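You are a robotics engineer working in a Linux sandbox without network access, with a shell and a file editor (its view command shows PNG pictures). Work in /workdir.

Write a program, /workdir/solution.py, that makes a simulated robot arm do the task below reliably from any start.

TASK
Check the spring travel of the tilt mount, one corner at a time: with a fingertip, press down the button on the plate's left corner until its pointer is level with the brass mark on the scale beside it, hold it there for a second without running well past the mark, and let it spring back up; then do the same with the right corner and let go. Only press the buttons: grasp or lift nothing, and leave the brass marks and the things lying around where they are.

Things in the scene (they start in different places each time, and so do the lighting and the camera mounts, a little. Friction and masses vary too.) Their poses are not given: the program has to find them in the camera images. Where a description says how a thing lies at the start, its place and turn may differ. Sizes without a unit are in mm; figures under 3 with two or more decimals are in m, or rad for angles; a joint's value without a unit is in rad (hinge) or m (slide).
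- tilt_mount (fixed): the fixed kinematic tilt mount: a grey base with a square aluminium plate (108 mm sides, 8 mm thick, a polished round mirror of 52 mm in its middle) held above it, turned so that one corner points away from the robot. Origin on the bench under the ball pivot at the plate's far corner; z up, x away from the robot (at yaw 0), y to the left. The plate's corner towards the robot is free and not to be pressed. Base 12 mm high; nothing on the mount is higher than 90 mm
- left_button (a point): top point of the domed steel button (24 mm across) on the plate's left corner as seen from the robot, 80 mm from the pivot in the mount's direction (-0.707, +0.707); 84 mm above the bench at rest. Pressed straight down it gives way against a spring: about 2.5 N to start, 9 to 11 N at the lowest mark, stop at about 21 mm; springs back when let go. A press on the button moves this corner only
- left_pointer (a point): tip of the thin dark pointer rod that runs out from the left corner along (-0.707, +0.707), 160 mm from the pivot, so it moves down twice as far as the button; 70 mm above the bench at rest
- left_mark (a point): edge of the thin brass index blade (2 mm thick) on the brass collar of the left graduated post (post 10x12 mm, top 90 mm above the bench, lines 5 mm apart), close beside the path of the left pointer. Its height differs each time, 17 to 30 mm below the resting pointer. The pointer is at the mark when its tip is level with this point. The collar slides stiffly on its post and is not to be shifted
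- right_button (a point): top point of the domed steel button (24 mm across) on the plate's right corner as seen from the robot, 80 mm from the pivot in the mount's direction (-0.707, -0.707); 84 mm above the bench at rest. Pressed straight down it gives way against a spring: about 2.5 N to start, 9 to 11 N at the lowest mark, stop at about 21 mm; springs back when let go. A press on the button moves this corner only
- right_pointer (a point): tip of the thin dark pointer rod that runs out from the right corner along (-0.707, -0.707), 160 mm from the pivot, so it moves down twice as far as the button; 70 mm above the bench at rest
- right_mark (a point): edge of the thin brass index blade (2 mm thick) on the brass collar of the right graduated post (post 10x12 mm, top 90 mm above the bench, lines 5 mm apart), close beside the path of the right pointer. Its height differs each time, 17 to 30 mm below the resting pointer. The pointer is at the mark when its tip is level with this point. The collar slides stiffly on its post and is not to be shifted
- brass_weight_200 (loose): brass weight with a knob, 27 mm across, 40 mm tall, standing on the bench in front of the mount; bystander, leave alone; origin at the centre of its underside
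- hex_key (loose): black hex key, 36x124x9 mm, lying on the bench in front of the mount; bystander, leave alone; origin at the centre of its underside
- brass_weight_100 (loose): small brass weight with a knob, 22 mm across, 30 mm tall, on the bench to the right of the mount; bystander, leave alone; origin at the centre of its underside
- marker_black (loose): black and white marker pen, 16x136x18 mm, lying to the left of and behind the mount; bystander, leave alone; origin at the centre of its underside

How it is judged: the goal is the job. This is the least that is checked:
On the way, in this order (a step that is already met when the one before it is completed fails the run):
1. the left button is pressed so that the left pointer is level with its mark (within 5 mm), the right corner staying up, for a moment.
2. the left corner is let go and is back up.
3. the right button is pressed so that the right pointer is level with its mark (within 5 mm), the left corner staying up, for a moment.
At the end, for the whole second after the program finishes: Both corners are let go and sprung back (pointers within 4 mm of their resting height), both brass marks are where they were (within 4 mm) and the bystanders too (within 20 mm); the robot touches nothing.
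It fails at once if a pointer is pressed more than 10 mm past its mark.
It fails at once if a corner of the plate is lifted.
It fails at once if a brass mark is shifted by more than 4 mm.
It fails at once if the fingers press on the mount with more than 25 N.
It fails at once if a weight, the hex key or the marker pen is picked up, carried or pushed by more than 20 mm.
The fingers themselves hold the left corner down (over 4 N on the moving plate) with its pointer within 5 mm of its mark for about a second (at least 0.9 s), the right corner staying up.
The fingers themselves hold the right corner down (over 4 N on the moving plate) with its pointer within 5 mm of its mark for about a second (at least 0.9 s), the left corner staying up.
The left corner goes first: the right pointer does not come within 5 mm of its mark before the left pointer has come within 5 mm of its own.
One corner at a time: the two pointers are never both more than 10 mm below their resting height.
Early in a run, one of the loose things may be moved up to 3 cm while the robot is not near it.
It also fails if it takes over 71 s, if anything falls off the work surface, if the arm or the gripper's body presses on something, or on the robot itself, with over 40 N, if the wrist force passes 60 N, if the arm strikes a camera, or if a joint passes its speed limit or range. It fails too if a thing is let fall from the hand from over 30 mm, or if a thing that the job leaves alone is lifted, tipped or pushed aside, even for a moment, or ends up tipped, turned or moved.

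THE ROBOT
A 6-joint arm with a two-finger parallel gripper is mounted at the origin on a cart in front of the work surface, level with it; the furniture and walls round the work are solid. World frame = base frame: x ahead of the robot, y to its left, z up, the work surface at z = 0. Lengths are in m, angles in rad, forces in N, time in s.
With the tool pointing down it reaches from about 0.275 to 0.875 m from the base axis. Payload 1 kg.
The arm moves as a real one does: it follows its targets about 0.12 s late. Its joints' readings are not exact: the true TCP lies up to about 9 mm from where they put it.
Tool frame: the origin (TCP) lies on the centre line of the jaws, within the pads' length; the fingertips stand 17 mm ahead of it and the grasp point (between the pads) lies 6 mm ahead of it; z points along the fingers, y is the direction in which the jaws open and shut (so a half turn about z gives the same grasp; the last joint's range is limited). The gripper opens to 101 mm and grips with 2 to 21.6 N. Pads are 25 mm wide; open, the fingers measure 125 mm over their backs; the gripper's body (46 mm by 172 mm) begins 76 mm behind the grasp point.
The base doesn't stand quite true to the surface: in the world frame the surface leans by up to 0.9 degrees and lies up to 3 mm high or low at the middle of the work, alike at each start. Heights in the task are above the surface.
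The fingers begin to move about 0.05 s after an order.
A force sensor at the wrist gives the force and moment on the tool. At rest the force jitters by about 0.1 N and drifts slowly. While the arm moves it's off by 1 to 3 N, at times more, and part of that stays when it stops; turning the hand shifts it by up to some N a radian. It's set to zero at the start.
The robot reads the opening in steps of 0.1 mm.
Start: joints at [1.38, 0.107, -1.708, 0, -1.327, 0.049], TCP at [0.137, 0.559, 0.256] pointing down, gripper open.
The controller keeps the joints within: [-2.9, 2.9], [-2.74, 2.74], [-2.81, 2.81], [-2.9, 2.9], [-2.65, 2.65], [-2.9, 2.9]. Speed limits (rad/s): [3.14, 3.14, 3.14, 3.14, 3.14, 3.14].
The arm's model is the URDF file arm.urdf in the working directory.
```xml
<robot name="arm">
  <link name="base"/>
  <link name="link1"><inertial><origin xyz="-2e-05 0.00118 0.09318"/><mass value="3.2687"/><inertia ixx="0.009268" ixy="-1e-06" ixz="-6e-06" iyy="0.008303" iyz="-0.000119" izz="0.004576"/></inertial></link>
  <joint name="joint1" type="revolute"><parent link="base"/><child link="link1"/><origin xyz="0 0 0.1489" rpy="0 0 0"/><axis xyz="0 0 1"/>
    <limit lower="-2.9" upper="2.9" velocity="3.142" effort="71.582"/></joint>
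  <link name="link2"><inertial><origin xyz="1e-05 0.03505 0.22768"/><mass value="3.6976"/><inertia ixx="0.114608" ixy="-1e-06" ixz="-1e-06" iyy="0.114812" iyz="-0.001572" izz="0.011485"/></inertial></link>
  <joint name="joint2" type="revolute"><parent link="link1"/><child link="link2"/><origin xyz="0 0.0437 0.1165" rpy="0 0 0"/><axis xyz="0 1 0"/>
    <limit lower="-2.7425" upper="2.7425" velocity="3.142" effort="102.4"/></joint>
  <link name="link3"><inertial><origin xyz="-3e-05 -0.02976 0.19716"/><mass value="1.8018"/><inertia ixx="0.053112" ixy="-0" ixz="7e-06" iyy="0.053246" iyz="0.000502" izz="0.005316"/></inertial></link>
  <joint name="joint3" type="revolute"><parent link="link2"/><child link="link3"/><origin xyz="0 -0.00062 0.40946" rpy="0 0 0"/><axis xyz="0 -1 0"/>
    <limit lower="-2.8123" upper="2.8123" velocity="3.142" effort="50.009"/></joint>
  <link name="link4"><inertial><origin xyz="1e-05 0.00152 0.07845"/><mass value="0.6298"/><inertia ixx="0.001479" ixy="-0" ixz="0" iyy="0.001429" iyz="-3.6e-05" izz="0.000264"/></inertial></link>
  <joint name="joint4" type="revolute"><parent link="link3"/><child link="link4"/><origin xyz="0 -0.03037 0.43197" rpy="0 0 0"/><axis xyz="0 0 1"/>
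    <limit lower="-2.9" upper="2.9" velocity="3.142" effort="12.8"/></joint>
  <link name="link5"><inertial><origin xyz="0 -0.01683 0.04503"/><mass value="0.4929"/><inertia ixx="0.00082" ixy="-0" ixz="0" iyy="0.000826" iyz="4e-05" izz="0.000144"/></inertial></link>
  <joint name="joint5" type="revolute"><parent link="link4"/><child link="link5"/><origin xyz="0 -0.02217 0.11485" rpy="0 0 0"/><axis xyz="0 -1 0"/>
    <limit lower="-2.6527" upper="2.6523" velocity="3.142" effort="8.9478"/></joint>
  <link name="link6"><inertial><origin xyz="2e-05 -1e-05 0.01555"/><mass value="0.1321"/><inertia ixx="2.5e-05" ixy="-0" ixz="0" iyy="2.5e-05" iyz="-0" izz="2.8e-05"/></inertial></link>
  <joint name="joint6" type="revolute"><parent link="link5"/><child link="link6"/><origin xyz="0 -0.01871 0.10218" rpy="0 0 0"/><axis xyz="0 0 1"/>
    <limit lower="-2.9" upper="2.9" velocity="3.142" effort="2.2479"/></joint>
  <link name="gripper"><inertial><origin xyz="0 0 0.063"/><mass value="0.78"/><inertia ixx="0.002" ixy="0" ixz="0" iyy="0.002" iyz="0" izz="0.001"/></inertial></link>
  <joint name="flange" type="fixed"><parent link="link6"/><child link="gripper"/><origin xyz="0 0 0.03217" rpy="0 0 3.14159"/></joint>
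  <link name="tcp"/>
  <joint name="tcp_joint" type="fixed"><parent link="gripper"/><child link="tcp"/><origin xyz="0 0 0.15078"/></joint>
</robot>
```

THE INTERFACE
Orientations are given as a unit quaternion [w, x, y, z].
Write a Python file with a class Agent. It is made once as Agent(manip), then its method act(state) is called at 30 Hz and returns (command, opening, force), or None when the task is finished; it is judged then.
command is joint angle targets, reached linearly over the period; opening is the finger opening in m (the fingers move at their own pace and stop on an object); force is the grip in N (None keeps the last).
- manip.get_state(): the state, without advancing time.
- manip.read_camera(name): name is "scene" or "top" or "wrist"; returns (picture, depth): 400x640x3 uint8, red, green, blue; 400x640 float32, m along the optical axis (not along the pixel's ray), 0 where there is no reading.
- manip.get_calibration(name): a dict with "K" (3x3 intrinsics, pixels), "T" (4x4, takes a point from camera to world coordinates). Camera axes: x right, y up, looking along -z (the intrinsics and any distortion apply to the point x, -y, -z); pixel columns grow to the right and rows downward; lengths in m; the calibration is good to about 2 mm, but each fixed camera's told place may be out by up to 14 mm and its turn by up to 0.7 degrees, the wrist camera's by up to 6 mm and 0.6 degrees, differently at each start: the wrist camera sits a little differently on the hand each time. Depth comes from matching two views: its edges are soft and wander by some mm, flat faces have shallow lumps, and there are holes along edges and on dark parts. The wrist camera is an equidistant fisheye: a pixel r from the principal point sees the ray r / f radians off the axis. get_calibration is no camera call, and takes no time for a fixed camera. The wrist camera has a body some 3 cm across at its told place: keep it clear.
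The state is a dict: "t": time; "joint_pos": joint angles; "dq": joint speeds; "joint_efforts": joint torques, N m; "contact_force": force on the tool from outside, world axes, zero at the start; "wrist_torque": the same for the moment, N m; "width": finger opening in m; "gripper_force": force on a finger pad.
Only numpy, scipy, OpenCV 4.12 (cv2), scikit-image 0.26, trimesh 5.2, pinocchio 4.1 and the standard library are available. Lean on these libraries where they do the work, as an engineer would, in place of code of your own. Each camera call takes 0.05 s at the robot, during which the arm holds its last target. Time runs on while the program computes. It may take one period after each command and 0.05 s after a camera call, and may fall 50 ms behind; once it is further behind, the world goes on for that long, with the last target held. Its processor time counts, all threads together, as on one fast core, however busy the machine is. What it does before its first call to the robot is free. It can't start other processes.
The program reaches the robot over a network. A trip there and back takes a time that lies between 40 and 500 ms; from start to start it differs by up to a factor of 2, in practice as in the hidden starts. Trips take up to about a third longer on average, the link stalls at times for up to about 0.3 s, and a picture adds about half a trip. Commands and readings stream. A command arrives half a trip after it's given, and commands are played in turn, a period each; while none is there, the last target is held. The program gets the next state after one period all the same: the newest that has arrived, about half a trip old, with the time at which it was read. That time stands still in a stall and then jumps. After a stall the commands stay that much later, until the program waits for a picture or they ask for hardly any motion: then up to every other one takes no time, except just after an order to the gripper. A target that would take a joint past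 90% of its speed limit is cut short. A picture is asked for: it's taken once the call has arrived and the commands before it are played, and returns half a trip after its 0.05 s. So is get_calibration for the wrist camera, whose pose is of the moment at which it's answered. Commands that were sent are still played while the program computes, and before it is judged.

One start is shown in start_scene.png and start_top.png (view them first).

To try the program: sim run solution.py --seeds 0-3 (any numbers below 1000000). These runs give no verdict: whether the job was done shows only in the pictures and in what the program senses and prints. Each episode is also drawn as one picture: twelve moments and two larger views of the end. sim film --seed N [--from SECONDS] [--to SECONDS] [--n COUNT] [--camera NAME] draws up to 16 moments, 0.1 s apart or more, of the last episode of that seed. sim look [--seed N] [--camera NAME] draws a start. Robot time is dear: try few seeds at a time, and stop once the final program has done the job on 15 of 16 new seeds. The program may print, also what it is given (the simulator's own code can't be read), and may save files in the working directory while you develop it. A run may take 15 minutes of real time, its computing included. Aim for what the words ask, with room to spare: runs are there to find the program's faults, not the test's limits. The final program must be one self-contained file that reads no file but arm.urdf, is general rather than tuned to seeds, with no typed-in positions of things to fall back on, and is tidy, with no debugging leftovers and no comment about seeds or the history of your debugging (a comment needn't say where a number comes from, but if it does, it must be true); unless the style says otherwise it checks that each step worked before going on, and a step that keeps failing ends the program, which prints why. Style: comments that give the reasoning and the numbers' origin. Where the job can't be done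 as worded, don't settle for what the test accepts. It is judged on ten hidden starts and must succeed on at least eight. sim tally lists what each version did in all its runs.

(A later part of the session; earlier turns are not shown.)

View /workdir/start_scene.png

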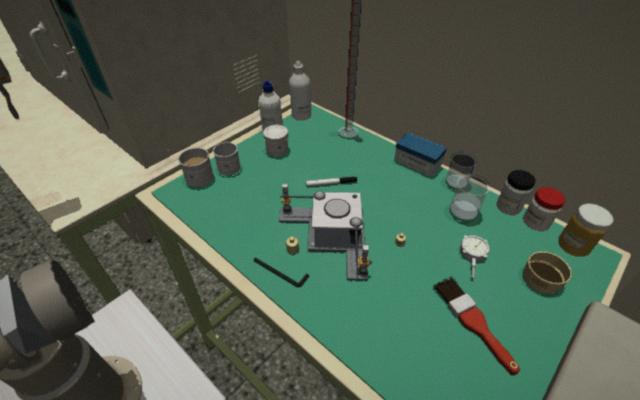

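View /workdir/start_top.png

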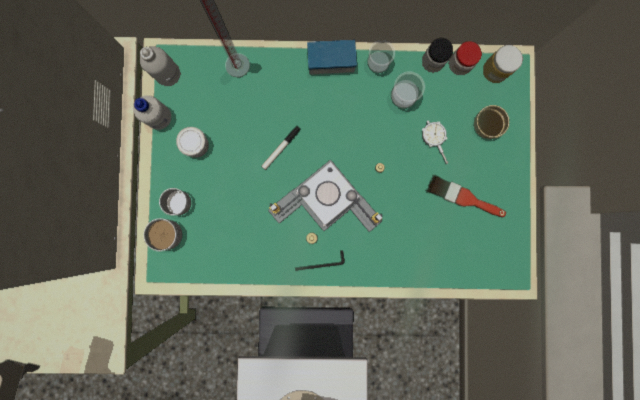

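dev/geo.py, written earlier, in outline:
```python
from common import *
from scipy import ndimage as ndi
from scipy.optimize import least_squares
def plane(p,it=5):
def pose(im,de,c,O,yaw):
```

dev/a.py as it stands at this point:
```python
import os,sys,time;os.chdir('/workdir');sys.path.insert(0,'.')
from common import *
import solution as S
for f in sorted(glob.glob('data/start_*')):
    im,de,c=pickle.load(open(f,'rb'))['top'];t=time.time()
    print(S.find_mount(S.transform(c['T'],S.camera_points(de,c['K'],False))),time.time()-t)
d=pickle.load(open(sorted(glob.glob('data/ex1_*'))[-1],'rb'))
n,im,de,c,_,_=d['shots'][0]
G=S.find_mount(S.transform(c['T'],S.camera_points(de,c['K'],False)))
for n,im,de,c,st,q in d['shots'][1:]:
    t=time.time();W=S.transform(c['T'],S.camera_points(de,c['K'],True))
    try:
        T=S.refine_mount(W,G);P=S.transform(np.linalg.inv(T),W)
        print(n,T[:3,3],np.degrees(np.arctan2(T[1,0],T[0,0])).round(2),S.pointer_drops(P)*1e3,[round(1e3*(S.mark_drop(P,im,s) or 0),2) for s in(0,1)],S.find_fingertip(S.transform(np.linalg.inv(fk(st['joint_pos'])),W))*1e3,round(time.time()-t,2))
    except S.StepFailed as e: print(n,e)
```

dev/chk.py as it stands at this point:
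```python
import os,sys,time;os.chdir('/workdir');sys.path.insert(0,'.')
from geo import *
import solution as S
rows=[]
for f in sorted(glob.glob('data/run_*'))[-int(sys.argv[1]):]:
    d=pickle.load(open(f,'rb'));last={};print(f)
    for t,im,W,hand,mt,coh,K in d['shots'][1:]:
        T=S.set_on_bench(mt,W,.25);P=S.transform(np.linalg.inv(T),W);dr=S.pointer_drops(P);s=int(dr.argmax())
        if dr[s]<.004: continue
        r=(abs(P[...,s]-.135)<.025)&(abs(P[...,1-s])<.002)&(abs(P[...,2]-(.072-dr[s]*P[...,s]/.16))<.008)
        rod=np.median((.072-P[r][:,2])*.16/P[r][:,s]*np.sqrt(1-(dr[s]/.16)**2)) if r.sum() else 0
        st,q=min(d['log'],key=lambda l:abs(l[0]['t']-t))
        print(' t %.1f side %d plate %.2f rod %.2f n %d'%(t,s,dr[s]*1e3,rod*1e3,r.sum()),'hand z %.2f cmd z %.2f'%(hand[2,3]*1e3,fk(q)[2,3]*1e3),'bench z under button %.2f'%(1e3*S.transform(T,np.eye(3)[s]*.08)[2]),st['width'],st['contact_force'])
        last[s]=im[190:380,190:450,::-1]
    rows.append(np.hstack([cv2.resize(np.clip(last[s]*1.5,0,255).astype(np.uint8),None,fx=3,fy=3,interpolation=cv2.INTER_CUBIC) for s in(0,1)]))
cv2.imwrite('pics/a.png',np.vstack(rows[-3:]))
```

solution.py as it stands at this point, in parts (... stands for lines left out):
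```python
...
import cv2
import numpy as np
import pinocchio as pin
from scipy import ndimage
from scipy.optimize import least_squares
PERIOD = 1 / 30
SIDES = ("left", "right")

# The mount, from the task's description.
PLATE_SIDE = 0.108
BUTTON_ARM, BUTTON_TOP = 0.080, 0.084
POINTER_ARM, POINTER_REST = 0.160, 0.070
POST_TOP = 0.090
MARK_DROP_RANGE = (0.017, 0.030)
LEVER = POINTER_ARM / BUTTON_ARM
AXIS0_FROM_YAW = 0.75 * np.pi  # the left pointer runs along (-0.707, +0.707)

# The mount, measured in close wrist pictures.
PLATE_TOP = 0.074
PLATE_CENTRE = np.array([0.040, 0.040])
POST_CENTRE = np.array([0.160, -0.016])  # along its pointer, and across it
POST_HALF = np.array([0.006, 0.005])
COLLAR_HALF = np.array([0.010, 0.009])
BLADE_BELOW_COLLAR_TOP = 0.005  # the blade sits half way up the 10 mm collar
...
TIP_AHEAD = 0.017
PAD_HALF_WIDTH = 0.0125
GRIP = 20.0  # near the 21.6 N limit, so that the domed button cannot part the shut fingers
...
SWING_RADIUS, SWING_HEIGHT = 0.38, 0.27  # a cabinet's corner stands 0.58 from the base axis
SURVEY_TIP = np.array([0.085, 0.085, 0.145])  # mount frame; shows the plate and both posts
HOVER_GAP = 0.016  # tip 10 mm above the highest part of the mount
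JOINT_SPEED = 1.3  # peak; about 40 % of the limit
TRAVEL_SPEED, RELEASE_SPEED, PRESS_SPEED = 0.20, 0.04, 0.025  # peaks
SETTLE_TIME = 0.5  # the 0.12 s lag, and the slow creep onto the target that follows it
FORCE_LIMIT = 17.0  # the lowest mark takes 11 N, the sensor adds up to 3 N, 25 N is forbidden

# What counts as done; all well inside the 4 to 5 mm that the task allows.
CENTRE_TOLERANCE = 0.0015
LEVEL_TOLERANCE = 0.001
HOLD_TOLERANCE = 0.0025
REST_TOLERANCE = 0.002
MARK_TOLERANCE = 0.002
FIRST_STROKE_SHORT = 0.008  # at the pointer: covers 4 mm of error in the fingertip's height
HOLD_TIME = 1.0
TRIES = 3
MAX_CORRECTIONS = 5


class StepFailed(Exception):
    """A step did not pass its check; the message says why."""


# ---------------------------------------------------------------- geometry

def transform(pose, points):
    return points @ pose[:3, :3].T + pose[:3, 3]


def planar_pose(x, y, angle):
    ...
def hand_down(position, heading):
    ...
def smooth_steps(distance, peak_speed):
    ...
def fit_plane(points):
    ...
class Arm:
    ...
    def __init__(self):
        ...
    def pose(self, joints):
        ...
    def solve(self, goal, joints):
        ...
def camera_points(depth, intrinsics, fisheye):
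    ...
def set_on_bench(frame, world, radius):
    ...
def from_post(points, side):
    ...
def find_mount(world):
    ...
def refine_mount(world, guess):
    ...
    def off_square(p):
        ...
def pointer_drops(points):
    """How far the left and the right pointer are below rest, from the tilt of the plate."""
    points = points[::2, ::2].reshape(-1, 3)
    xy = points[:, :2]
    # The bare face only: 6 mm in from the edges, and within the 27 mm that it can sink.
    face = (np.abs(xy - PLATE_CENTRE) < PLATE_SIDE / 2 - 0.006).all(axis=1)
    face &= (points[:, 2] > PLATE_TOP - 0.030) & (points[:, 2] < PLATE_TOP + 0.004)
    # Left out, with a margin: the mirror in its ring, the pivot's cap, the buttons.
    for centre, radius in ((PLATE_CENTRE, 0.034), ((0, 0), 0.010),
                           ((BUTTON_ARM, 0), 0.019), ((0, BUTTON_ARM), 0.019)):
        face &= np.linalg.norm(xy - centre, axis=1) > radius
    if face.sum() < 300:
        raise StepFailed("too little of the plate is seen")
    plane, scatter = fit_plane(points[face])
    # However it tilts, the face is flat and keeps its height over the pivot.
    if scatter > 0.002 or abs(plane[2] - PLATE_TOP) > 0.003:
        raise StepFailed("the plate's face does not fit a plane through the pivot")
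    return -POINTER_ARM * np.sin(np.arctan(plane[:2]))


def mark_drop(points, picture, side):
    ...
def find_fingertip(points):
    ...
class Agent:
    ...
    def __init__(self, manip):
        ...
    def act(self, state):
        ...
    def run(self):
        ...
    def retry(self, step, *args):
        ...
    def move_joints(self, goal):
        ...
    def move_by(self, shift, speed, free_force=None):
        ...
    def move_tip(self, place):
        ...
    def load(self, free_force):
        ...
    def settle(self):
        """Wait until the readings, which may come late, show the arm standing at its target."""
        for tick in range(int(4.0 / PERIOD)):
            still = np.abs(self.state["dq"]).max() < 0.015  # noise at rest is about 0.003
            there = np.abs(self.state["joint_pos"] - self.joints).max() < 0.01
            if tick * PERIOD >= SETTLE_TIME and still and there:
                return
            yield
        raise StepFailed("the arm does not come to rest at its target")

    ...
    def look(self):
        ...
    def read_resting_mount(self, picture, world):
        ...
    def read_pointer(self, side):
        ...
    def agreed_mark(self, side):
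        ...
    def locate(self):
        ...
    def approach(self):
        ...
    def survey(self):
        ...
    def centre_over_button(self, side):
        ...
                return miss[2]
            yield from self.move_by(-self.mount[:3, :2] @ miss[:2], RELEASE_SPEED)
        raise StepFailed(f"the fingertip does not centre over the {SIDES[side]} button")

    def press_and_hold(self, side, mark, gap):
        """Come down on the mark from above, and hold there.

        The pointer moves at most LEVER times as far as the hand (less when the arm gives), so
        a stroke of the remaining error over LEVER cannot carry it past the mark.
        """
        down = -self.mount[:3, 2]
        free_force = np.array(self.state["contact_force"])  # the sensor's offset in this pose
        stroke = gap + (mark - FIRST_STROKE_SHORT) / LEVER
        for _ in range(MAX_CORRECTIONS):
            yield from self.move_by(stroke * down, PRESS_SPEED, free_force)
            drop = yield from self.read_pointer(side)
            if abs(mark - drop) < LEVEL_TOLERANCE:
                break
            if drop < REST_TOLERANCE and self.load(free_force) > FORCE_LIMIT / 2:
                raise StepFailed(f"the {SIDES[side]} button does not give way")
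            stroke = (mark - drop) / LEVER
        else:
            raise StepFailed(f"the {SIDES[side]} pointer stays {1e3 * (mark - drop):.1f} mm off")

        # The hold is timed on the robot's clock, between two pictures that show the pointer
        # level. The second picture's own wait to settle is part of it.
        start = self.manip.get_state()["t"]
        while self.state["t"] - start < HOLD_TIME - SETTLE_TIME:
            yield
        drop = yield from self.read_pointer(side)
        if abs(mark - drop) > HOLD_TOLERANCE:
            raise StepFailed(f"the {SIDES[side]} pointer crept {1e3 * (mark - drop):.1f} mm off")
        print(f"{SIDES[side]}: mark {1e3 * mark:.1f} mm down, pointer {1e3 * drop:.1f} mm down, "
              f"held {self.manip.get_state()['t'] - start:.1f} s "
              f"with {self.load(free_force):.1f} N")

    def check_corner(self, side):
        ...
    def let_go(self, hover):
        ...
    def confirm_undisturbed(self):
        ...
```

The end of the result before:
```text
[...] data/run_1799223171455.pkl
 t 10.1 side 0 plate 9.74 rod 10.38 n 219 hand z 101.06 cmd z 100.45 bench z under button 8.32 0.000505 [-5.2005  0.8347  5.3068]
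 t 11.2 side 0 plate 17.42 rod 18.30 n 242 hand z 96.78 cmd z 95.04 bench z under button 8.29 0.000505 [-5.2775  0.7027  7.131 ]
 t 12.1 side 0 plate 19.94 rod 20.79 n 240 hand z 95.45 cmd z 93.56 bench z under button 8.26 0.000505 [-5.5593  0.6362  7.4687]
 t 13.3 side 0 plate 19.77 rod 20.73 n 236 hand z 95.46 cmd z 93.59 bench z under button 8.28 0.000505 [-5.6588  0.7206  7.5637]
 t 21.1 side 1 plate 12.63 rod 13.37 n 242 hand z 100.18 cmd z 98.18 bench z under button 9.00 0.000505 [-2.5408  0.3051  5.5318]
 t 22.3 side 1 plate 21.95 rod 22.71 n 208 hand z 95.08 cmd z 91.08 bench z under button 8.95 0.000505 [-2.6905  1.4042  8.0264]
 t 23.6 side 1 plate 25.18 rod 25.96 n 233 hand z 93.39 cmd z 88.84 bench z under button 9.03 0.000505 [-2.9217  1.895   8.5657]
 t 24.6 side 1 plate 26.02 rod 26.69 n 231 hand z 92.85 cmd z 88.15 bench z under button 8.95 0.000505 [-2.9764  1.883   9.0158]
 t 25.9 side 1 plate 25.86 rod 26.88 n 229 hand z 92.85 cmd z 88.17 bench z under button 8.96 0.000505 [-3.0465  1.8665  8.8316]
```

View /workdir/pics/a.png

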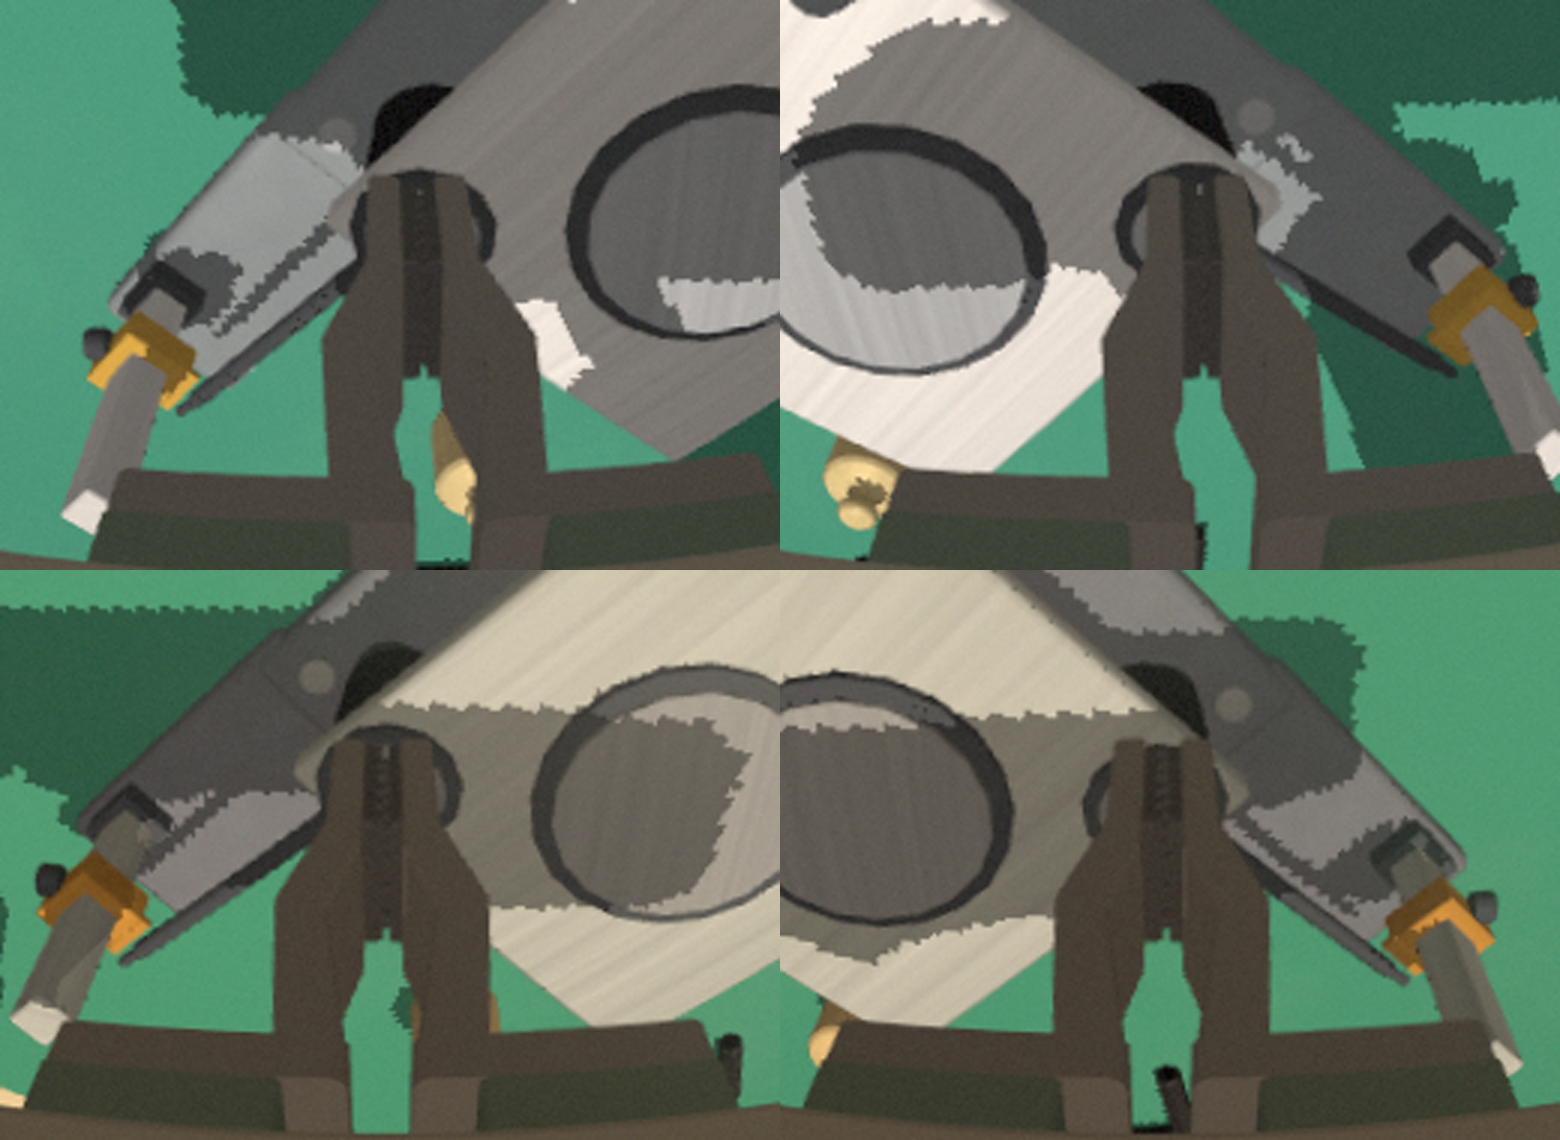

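```bash
cd /workdir; cat > dev/a.py <<'E'
import os,sys,time;os.chdir('/workdir');sys.path.insert(0,'.')
from geo import *
import solution as S
for f in sorted(glob.glob('data/run_*'))[-int(sys.argv[1]):]:
    d=pickle.load(open(f,'rb'));print(f);tip=None
    for t,im,W,hand,mt,coh,K in d['shots']:
        if tip is None: tip=S.find_fingertip(S.transform(np.linalg.inv(hand),W));continue
        T=S.set_on_bench(mt,W,.25);P=S.transform(np.linalg.inv(T),W);dr=S.pointer_drops(P)
        st,q=min(d['log'],key=lambda l:abs(l[0]['t']-t))
        print('%.1f'%t,(dr*1e3).round(1),(S.transform(np.linalg.inv(T)@hand,tip)*1e3).round(1),st['joint_pos']-q)
E
python3 dev/a.py 2
```

```text
data/run_1799223170526.pkl
6.5 [-0.  -0.1] [ 80.    0.  100.9] [-0.0001 -0.0001  0.0003  0.0001 -0.0001 -0.    ]
9.4 [17.4 -0.2] [81.  -0.  75.5] [ 0.0012 -0.0027  0.0021  0.0013 -0.0052  0.0002]
10.6 [26.  -0.1] [80.3 -0.7 70.9] [ 0.0011 -0.0039  0.0037 -0.0001 -0.0064  0.0005]
11.6 [27.8 -0.2] [79.6 -1.1 69.8] [ 0.0008 -0.0043  0.0045 -0.0012 -0.0058  0.0005]
12.6 [28.4 -0.1] [78.5 -1.9 69.4] [ 0.0005 -0.0045  0.0053 -0.0029 -0.004   0.0003]
13.7 [29.3 -0.1] [78.5 -1.9 69. ] [ 0.0004 -0.0046  0.0055 -0.0029 -0.0045  0.0003]
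14.8 [29.4 -0. ] [78.5 -1.9 69. ] [ 0.0004 -0.0046  0.0056 -0.0029 -0.0044  0.0003]
17.3 [-0. -0.] [ 80.1   0.6 100.6] [ 0.0004  0.0001  0.0002  0.0001 -0.0001  0.0004]
19.1 [-0.2 -0.1] [ 0.1 80.  99. ] [ 0.0007  0.0001  0.0001  0.0001  0.     -0.    ]
20.1 [-0.3 -0.1] [-0.2 80.2 99. ] [-0.0001 -0.     -0.      0.0001 -0.     -0.    ]
22.7 [ 0.1 16.4] [-0.9 80.6 76. ] [-0.0007 -0.0023  0.0019 -0.0015 -0.0049 -0.0002]
23.9 [-0.1 25.1] [-1.2 80.  71.3] [-0.0006 -0.0035  0.0033 -0.0014 -0.0065 -0.0003]
24.9 [ 0.  27.6] [-1.3 80.  70. ] [-0.0006 -0.0038  0.0035 -0.0015 -0.0071 -0.0003]
26.1 [-0.  27.7] [-1.3 80.  70. ] [-0.0006 -0.0037  0.0035 -0.0015 -0.007  -0.0003]
28.4 [-0.3 -0. ] [-0.1 80.2 98.8] [-0.0002  0.0007  0.0003  0.      0.0002 -0.0003]
30.1 [-0.3  0. ] [ 85.   85.2 144.8] [-0.0004  0.     -0.     -0.0001  0.0003  0.0001]
data/run_1799223171455.pkl
6.4 [ 0. -0.] [ 80.    0.1 100.2] [-0.0003  0.0001  0.0001  0.     -0.     -0.    ]
7.5 [-0.2  0. ] [ 80.   -0.1 100.3] [ 0.     -0.     -0.0001 -0.      0.      0.    ]
10.1 [ 9.7 -0.2] [80.5 -0.4 78.3] [ 0.0006 -0.0008  0.0004  0.0008 -0.0025  0.0002]
11.2 [17.4 -0.1] [79.9 -0.5 74. ] [ 0.0006 -0.0017  0.0017 -0.     -0.0038  0.0002]
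12.1 [19.9 -0. ] [79.9 -0.5 72.7] [ 0.0006 -0.0019  0.0019  0.0001 -0.0044  0.0003]
13.3 [19.8 -0.1] [79.9 -0.5 72.7] [ 0.0006 -0.0018  0.0018  0.0001 -0.0043  0.0003]
15.4 [-0.1 -0.2] [ 79.9  -0.2 100.3] [ 0.0001  0.0001 -0.0001  0.      0.      0.    ]
17.3 [-0.2  0. ] [  0.2  79.9 100.1] [ 0.0005 -0.0002 -0.0002  0.     -0.0001  0.0003]
18.4 [-0.2 -0. ] [ -0.2  80.3 100.1] [-0.0001 -0.      0.      0.      0.     -0.    ]
21.1 [-0.1 12.6] [-2.2 79.  76.6] [ 0.0002 -0.0014  0.0026  0.0008  0.001  -0.    ]
22.3 [-0.1 22. ] [-3.2 77.6 71.5] [ 0.0011 -0.0029  0.0049  0.0024  0.0004  0.0001]
23.6 [-0.1 25.2] [-3.5 77.2 69.8] [ 0.0014 -0.0033  0.0056  0.0028  0.0002  0.0002]
24.6 [-0.2 26. ] [-3.5 77.2 69.3] [ 0.0014 -0.0035  0.0058  0.0028 -0.0003  0.0002]
25.9 [-0.2 25.9] [-3.5 77.2 69.3] [ 0.0014 -0.0035  0.0058  0.0028 -0.0002  0.0002]
28.3 [-0.2 -0.1] [ -0.3  80.1 100. ] [-0.0001  0.0007  0.0006  0.     -0.     -0.0002]
30.0 [-0.2 -0.1] [ 85.1  85.  144.4] [-0.0001  0.0001 -0.0001  0.0003  0.0001  0.    ]
```

```bash
cd /workdir; python3 - <<'E'
s=open('solution.py').read()
def rep(a,b):
    global s
    assert s.count(a)==1,a
    s=s.replace(a,b)
rep('''FIRST_STROKE_SHORT = 0.008  # at the pointer: covers 4 mm of error in the fingertip's height
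HOLD_TIME = 1.0
TRIES = 3
MAX_CORRECTIONS = 5
''','''HOLD_TIME = 1.0
TRIES = 3
MAX_CORRECTIONS = 7

# Pressing. The arm gives about 0.5 mm per N, so against the spring the pointer moves only some
# 1.4 times as far as the command (measured), not LEVER times.
STROKE_GAIN = 1.5  # a little above the measured ratio, so that a stroke tends to end short
FIRST_STROKE_SHORT = 0.004  # at the pointer: covers 2 mm of error in the fingertip's height
''')
rep('''        The pointer moves at most LEVER times as far as the hand (less when the arm gives), so
        a stroke of the remaining error over LEVER cannot carry it past the mark.
''','''        The first stroke is blind, so it is sized to end short even if the arm were rigid.
        Each further stroke takes up the error that a picture shows.
''')
rep("stroke = (mark - drop) / LEVER","stroke = (mark - drop) / STROKE_GAIN")
rep('''self.joints).max() < 0.01
''','''self.joints).max() < 0.025
''')
rep('''            there = np''','''            # Pressing holds the joints up to about 0.007 off their targets.
            there = np''')
open('solution.py','w').write(s)
E
cat solution.py dev/wrap.py > dev/logged.py; sim run dev/logged.py --seeds 2-5; python3 dev/chk.py 4 | cut -c1-60; python3 dev/a.py 4 | awk '{print}' | cut -c1-45 | grep -v '10[01]\.\|99\.'
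```

View /workdir/pics/a.png

```text
seed 2: ran (28.31 s, 2.05 s of it while the program computed)
  peaks (forces smoothed over 0.04 s; joint_speed as a share of its limit): {'wrist_N': 9.87, 'joint_speed': 0.41}
  printed:
      t 6.9 gap 16.6 [-5.6  0.6 15. ] [25.7 25.6] [-1.  -0.3  0. ]
      t 9.7 drop 17.90 [-4.3  1.9  6.8]
      t 10.8 drop 25.55 [-4.9  2.3  8.7]
      t 12.0 drop 25.47 [-5.   2.1  8.6]
    left: mark 25.6 mm down, pointer 25.5 mm down, held 1.4 s with 9.8 N
      t 17.4 gap 16.5 [-5.6  0.6 15. ] [23.7 23.5 23.8 23.6 23.5] [-1.1 -0.2 -0.3]
      t 20.3 drop 16.02 [-3.6  0.1  6.3]
      t 21.4 drop 22.94 [-3.7  0.5  8.2]
      t 22.6 drop 23.04 [-3.6  0.4  8.2]
    right: mark 23.6 mm down, pointer 23.0 mm down, held 1.2 s with 8.9 N
    Done: both corners were held at their marks and sprang back.
seed 3: ran (28.11 s, 2.01 s of it while the program computed)
  peaks (forces smoothed over 0.04 s; joint_speed as a share of its limit): {'wrist_N': 11.05, 'joint_speed': 0.41}
  printed:
      t 7.3 gap 16.3 [-0.9  0.2 12.8] [29.9 30.2 30.3] [-0.2 -0.8 -0.4]
      t 10.5 drop 21.27 [-3.6  0.3  7.7]
      t 11.6 drop 30.20 [-4.  -0.   9.5]
      t 12.8 drop 30.37 [-3.9  0.1  9.7]
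    left: mark 30.2 mm down, pointer 30.4 mm down, held 1.2 s with 10.8 N
      t 18.2 gap 15.7 [-0.9  0.2 12.8] [17.3 17.7 17.5 17.4 17.2 17.2] [ 0.3 -0.6 -0.4]
      t 20.6 drop 11.95 [-2.7 -1.6  5.7]
      t 21.6 drop 17.34 [-3.4 -2.   6.9]
      t 22.8 drop 17.23 [-3.3 -2.   7. ]
    right: mark 17.4 mm down, pointer 17.2 mm down, held 1.1 s with 8.4 N
    Done: both corners were held at their marks and sprang back.
seed 4: ran (26.53 s, 1.66 s of it while the program computed)
  peaks (forces smoothed over 0.04 s; joint_speed as a share of its limit): {'wrist_N': 8.65, 'joint_speed': 0.41}
  printed:
      t 6.1 gap 16.4 [-0.2 -0.4 20.4] [21.  21.1] [ 0.5  2.5 -0.3]
      t 8.8 drop 12.04 [-2.2  3.6  5.7]
      t 10.0 drop 20.96 [-3.   3.8  7.9]
      t 11.3 drop 21.06 [-3.   3.7  7.8]
    left: mark 21.0 mm down, pointer 21.1 mm down, held 1.3 s with 8.9 N
      t 16.4 gap 15.6 [-0.2 -0.4 20.4] [17.7 17.8 18.1 18.  17.9] [ 0.3  2.3 -0.2]
      t 18.9 drop 10.56 [-2.1  1.8  5.4]
      t 20.0 drop 17.50 [-2.7  2.2  7.1]
      t 21.2 drop 17.41 [-2.7  2.3  7. ]
    right: mark 17.9 mm down, pointer 17.4 mm down, held 1.2 s with 7.8 N
    Done: both corners were held at their marks and sprang back.
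seed 5: ran (28.17 s, 1.78 s of it while the program computed)
  peaks (forces smoothed over 0.04 s; joint_speed as a share of its limit): {'wrist_N': 10.28, 'joint_speed': 0.41}
  printed:
      t 6.9 gap 16.5 [ 2.2  1.5 19. ] [22.7 22.6] [ 1.7 -0.8 -0.3]
      t 9.7 drop 14.31 [-1.3  0.9  6.6]
      t 10.8 drop 22.32 [-2.   1.1  8.3]
      t 12.0 drop 22.11 [-2.2  1.2  8.1]
    left: mark 22.6 mm down, pointer 22.1 mm down, held 1.3 s with 9.5 N
      t 17.2 gap 16.2 [ 2.2  1.5 19. ] [26.3 26.9 26.7 26.4 26.7] [ 1.5 -0.8 -0. ]
      t 20.0 drop 16.97 [-1.6 -1.2  6.9]
      t 21.2 drop 25.94 [-2.1 -0.8  9. ]
      t 22.5 drop 25.98 [-2.  -0.6  8.8]
    right: mark 26.7 mm down, pointer 26.0 mm down, held 1.3 s with 9.5 N
    Done: both corners were held at their marks and sprang back.
seed 2 drawn, picture: /workdir/pics/film_9_2.png
seed 3 drawn, picture: /workdir/pics/film_9_3.png
seed 4 drawn, picture: /workdir/pics/film_9_4.png
seed 5 drawn, picture: /workdir/pics/film_9_5.png
4 run
data/run_1799223319203.pkl
 t 10.6 side 0 plate 21.27 rod 21.72 n 230 hand z 93.94 cmd 
 t 11.7 side 0 plate 30.20 rod 30.47 n 250 hand z 89.19 cmd 
 t 12.9 side 0 plate 30.37 rod 30.42 n 263 hand z 89.18 cmd 
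 t 20.7 side 1 plate 11.95 rod 12.20 n 265 hand z 99.30 cmd 
 t 21.7 side 1 plate 17.34 rod 17.90 n 258 hand z 96.33 cmd 
 t 22.9 side 1 plate 17.23 rod 17.86 n 255 hand z 96.32 cmd 
data/run_1799223320006.pkl
 t 9.9 side 0 plate 17.90 rod 18.63 n 254 hand z 97.32 cmd z
 t 11.0 side 0 plate 25.55 rod 25.98 n 220 hand z 93.25 cmd 
 t 12.4 side 0 plate 25.47 rod 26.14 n 234 hand z 93.25 cmd 
 t 20.4 side 1 plate 16.02 rod 16.64 n 226 hand z 98.07 cmd 
 t 21.6 side 1 plate 22.94 rod 23.79 n 241 hand z 94.28 cmd 
 t 22.8 side 1 plate 23.04 rod 23.66 n 233 hand z 94.28 cmd 
data/run_1799223323862.pkl
 t 9.8 side 0 plate 14.31 rod 14.58 n 282 hand z 100.24 cmd 
 t 10.9 side 0 plate 22.32 rod 22.71 n 246 hand z 95.97 cmd 
 t 12.2 side 0 plate 22.11 rod 22.64 n 252 hand z 95.95 cmd 
 t 20.2 side 1 plate 16.97 rod 17.08 n 198 hand z 98.78 cmd 
 t 21.4 side 1 plate 25.94 rod 25.99 n 197 hand z 93.98 cmd 
 t 22.6 side 1 plate 25.98 rod 25.99 n 197 hand z 93.97 cmd 
data/run_1799223324868.pkl
 t 9.0 side 0 plate 12.04 rod 12.63 n 228 hand z 100.99 cmd 
 t 10.2 side 0 plate 20.96 rod 21.42 n 209 hand z 96.35 cmd 
 t 11.4 side 0 plate 21.06 rod 21.40 n 231 hand z 96.34 cmd 
 t 19.1 side 1 plate 10.56 rod 11.13 n 213 hand z 101.47 cmd
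 t 20.1 side 1 plate 17.50 rod 18.01 n 193 hand z 97.71 cmd 
 t 21.4 side 1 plate 17.41 rod 18.16 n 203 hand z 97.69 cmd 
data/run_1799223319203.pkl
10.6 [21.3 -0.2] [80.1 -0.8 73.3] [ 0.0006 -0
11.7 [30.2 -0.1] [79.5 -1.  68.5] [ 0.0005 -0
12.9 [30.4 -0.2] [79.5 -1.  68.5] [ 0.0005 -0
20.7 [-0.2 12. ] [-0.5 81.  78.4] [-0.0009 -0
21.7 [-0.1 17.3] [-0.6 81.2 75.4] [-0.001  -0
22.9 [ 0.1 17.2] [-0.7 81.2 75.5] [-0.001  -0
26.5 [-0.2 -0.2] [ 85.1  85.  144.8] [-0.0004
data/run_1799223320006.pkl
9.9 [17.9 -0.1] [79.7  0.2 75.3] [ 0.0012 -0.
11.0 [25.5 -0.1] [79.8 -0.  71.2] [ 0.0014 -0
12.4 [25.5 -0.1] [79.8 -0.  71.3] [ 0.0014 -0
20.4 [-0.1 16. ] [-1.1 79.7 76.5] [-0.0002 -0
21.6 [-0.1 22.9] [-1.5 78.9 72.7] [ 0.0001 -0
22.8 [-0.1 23. ] [-1.6 78.9 72.7] [ 0.     -0
26.7 [-0.  -0.2] [ 85.   85.1 144.1] [-0.0002
data/run_1799223323862.pkl
9.8 [14.3 -0.1] [79.6 -0.1 76.5] [ 0.001  -0.
10.9 [22.3 -0.1] [79.7 -0.3 72.3] [ 0.0012 -0
12.2 [22.1 -0. ] [79.7 -0.3 72.3] [ 0.0012 -0
20.2 [-0.2 17. ] [-0.8 80.5 75.3] [-0.0003 -0
21.4 [-0.1 25.9] [-1.2 80.1 70.5] [-0.0003 -0
22.6 [-0.2 26. ] [-1.1 80.1 70.5] [-0.0003 -0
26.7 [-0.2 -0.2] [ 84.9  84.9 144.5] [-0.0002
data/run_1799223324868.pkl
9.0 [12.  -0.1] [81.1  0.2 77.2] [ 0.0009 -0.
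10.2 [21.  -0.1] [81.3 -0.  72.5] [ 0.0012 -0
11.4 [21.1 -0.3] [81.3 -0.  72.5] [ 0.0012 -0
19.1 [-0.1 10.6] [-0.6 80.3 78.2] [-0.0004 -0
20.1 [-0.2 17.5] [-0.8 79.9 74.4] [-0.0003 -0
21.4 [-0.2 17.4] [-0.8 79.9 74.4] [-0.0003 -0
25.1 [-0.  -0.1] [ 84.9  85.1 144.5] [-0.0004
```

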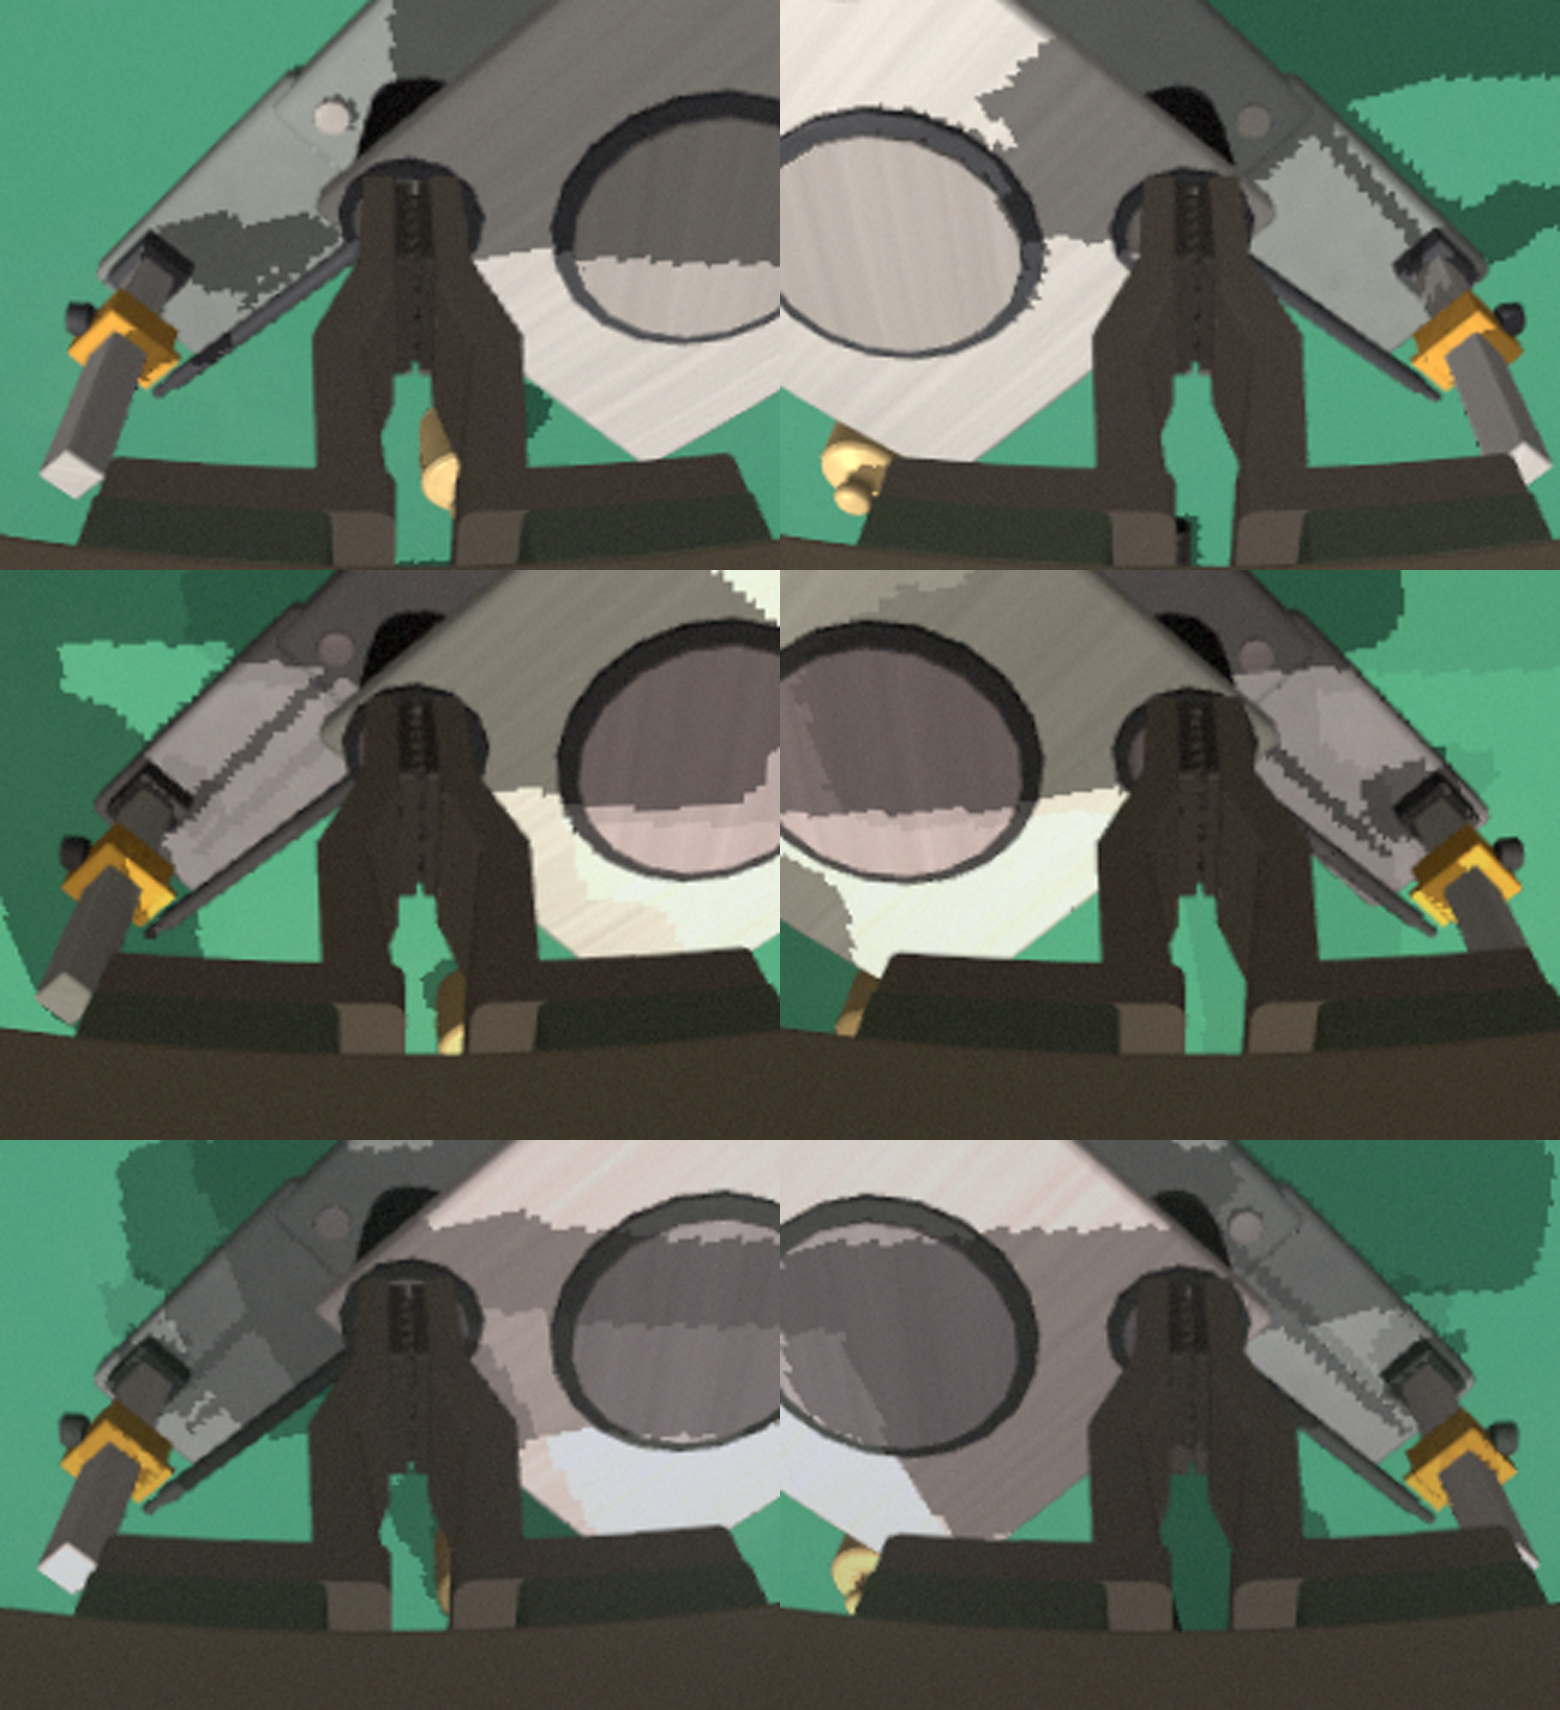

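```bash
cd /workdir; cat > dev/a.py <<'E'
import os,sys;os.chdir('/workdir');sys.path.insert(0,'.')
from geo import *
import solution as S
for f in sorted(glob.glob('data/run_*')):
    d=pickle.load(open(f,'rb'));t,im,W,hand,mt,coh,K=d['shots'][1]
    P=S.transform(np.linalg.inv(S.refine_mount(W,mt)),W);r=im[...,0]/(im[...,2]+.1);o=[]
    for s in(0,1):
        off=S.from_post(P,s);m=S.mark_drop(P,im,s)
        ring=(off<S.COLLAR_HALF-.001).all(2)&(off>S.POST_HALF+.001).any(2)&(abs(P[...,2]-(.075-m))<.001)
        o+=[ring.sum(),np.percentile(r[ring],[10,50]).round(1),np.median(r[(off<.008).all(2)&(P[...,2]>.07)]).round(2)]
    print(o,'max joint err at shots',max(abs(min(d['log'],key=lambda l:abs(l[0]['t']-x[0]))[0]['joint_pos']-min(d['log'],key=lambda l:abs(l[0]['t']-x[0]))[1]).max() for x in d['shots']).round(4))
E
python3 dev/a.py
python3 - <<'E'
s=open('solution.py').read()
def rep(a,b):
    global s
    assert s.count(a)==1,a
    s=s.replace(a,b)
rep("POST_TOP = 0.090\n","")
rep("and within the 27 mm that it can sink.","and no lower than it sinks at the stop.")
rep('''moves only some
# 1.4 times as far as the command (measured), not LEVER times.
STROKE_GAIN = 1.5  # a little above the measured ratio, so that a stroke tends to end short''','''moves only
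# 1.3 to 1.5 times as far as the command (measured), not LEVER times.
STROKE_GAIN = 1.5  # the top of that range, so that a stroke tends to end short''')
open('solution.py','w').write(s)
E
```

```text
[np.int64(67), array([2.9, 3. ]), np.float64(1.09), np.int64(60), array([3., 3.]), np.float64(1.08)] max joint err at shots 0.0071
[np.int64(87), array([3.2, 3.7]), np.float64(1.19), np.int64(63), array([2.4, 2.8]), np.float64(1.14)] max joint err at shots 0.0058
[np.int64(101), array([3.1, 3.2]), np.float64(1.09), np.int64(61), array([3. , 3.2]), np.float64(1.09)] max joint err at shots 0.0073
[np.int64(89), array([3.3, 3.4]), np.float64(1.08), np.int64(57), array([3.2, 3.5]), np.float64(1.08)] max joint err at shots 0.0074
[np.int64(102), array([3.4, 3.6]), np.float64(1.14), np.int64(64), array([3.2, 3.7]), np.float64(1.12)] max joint err at shots 0.0066
[np.int64(91), array([3. , 3.2]), np.float64(1.08), np.int64(60), array([3. , 3.2]), np.float64(1.08)] max joint err at shots 0.0053
```

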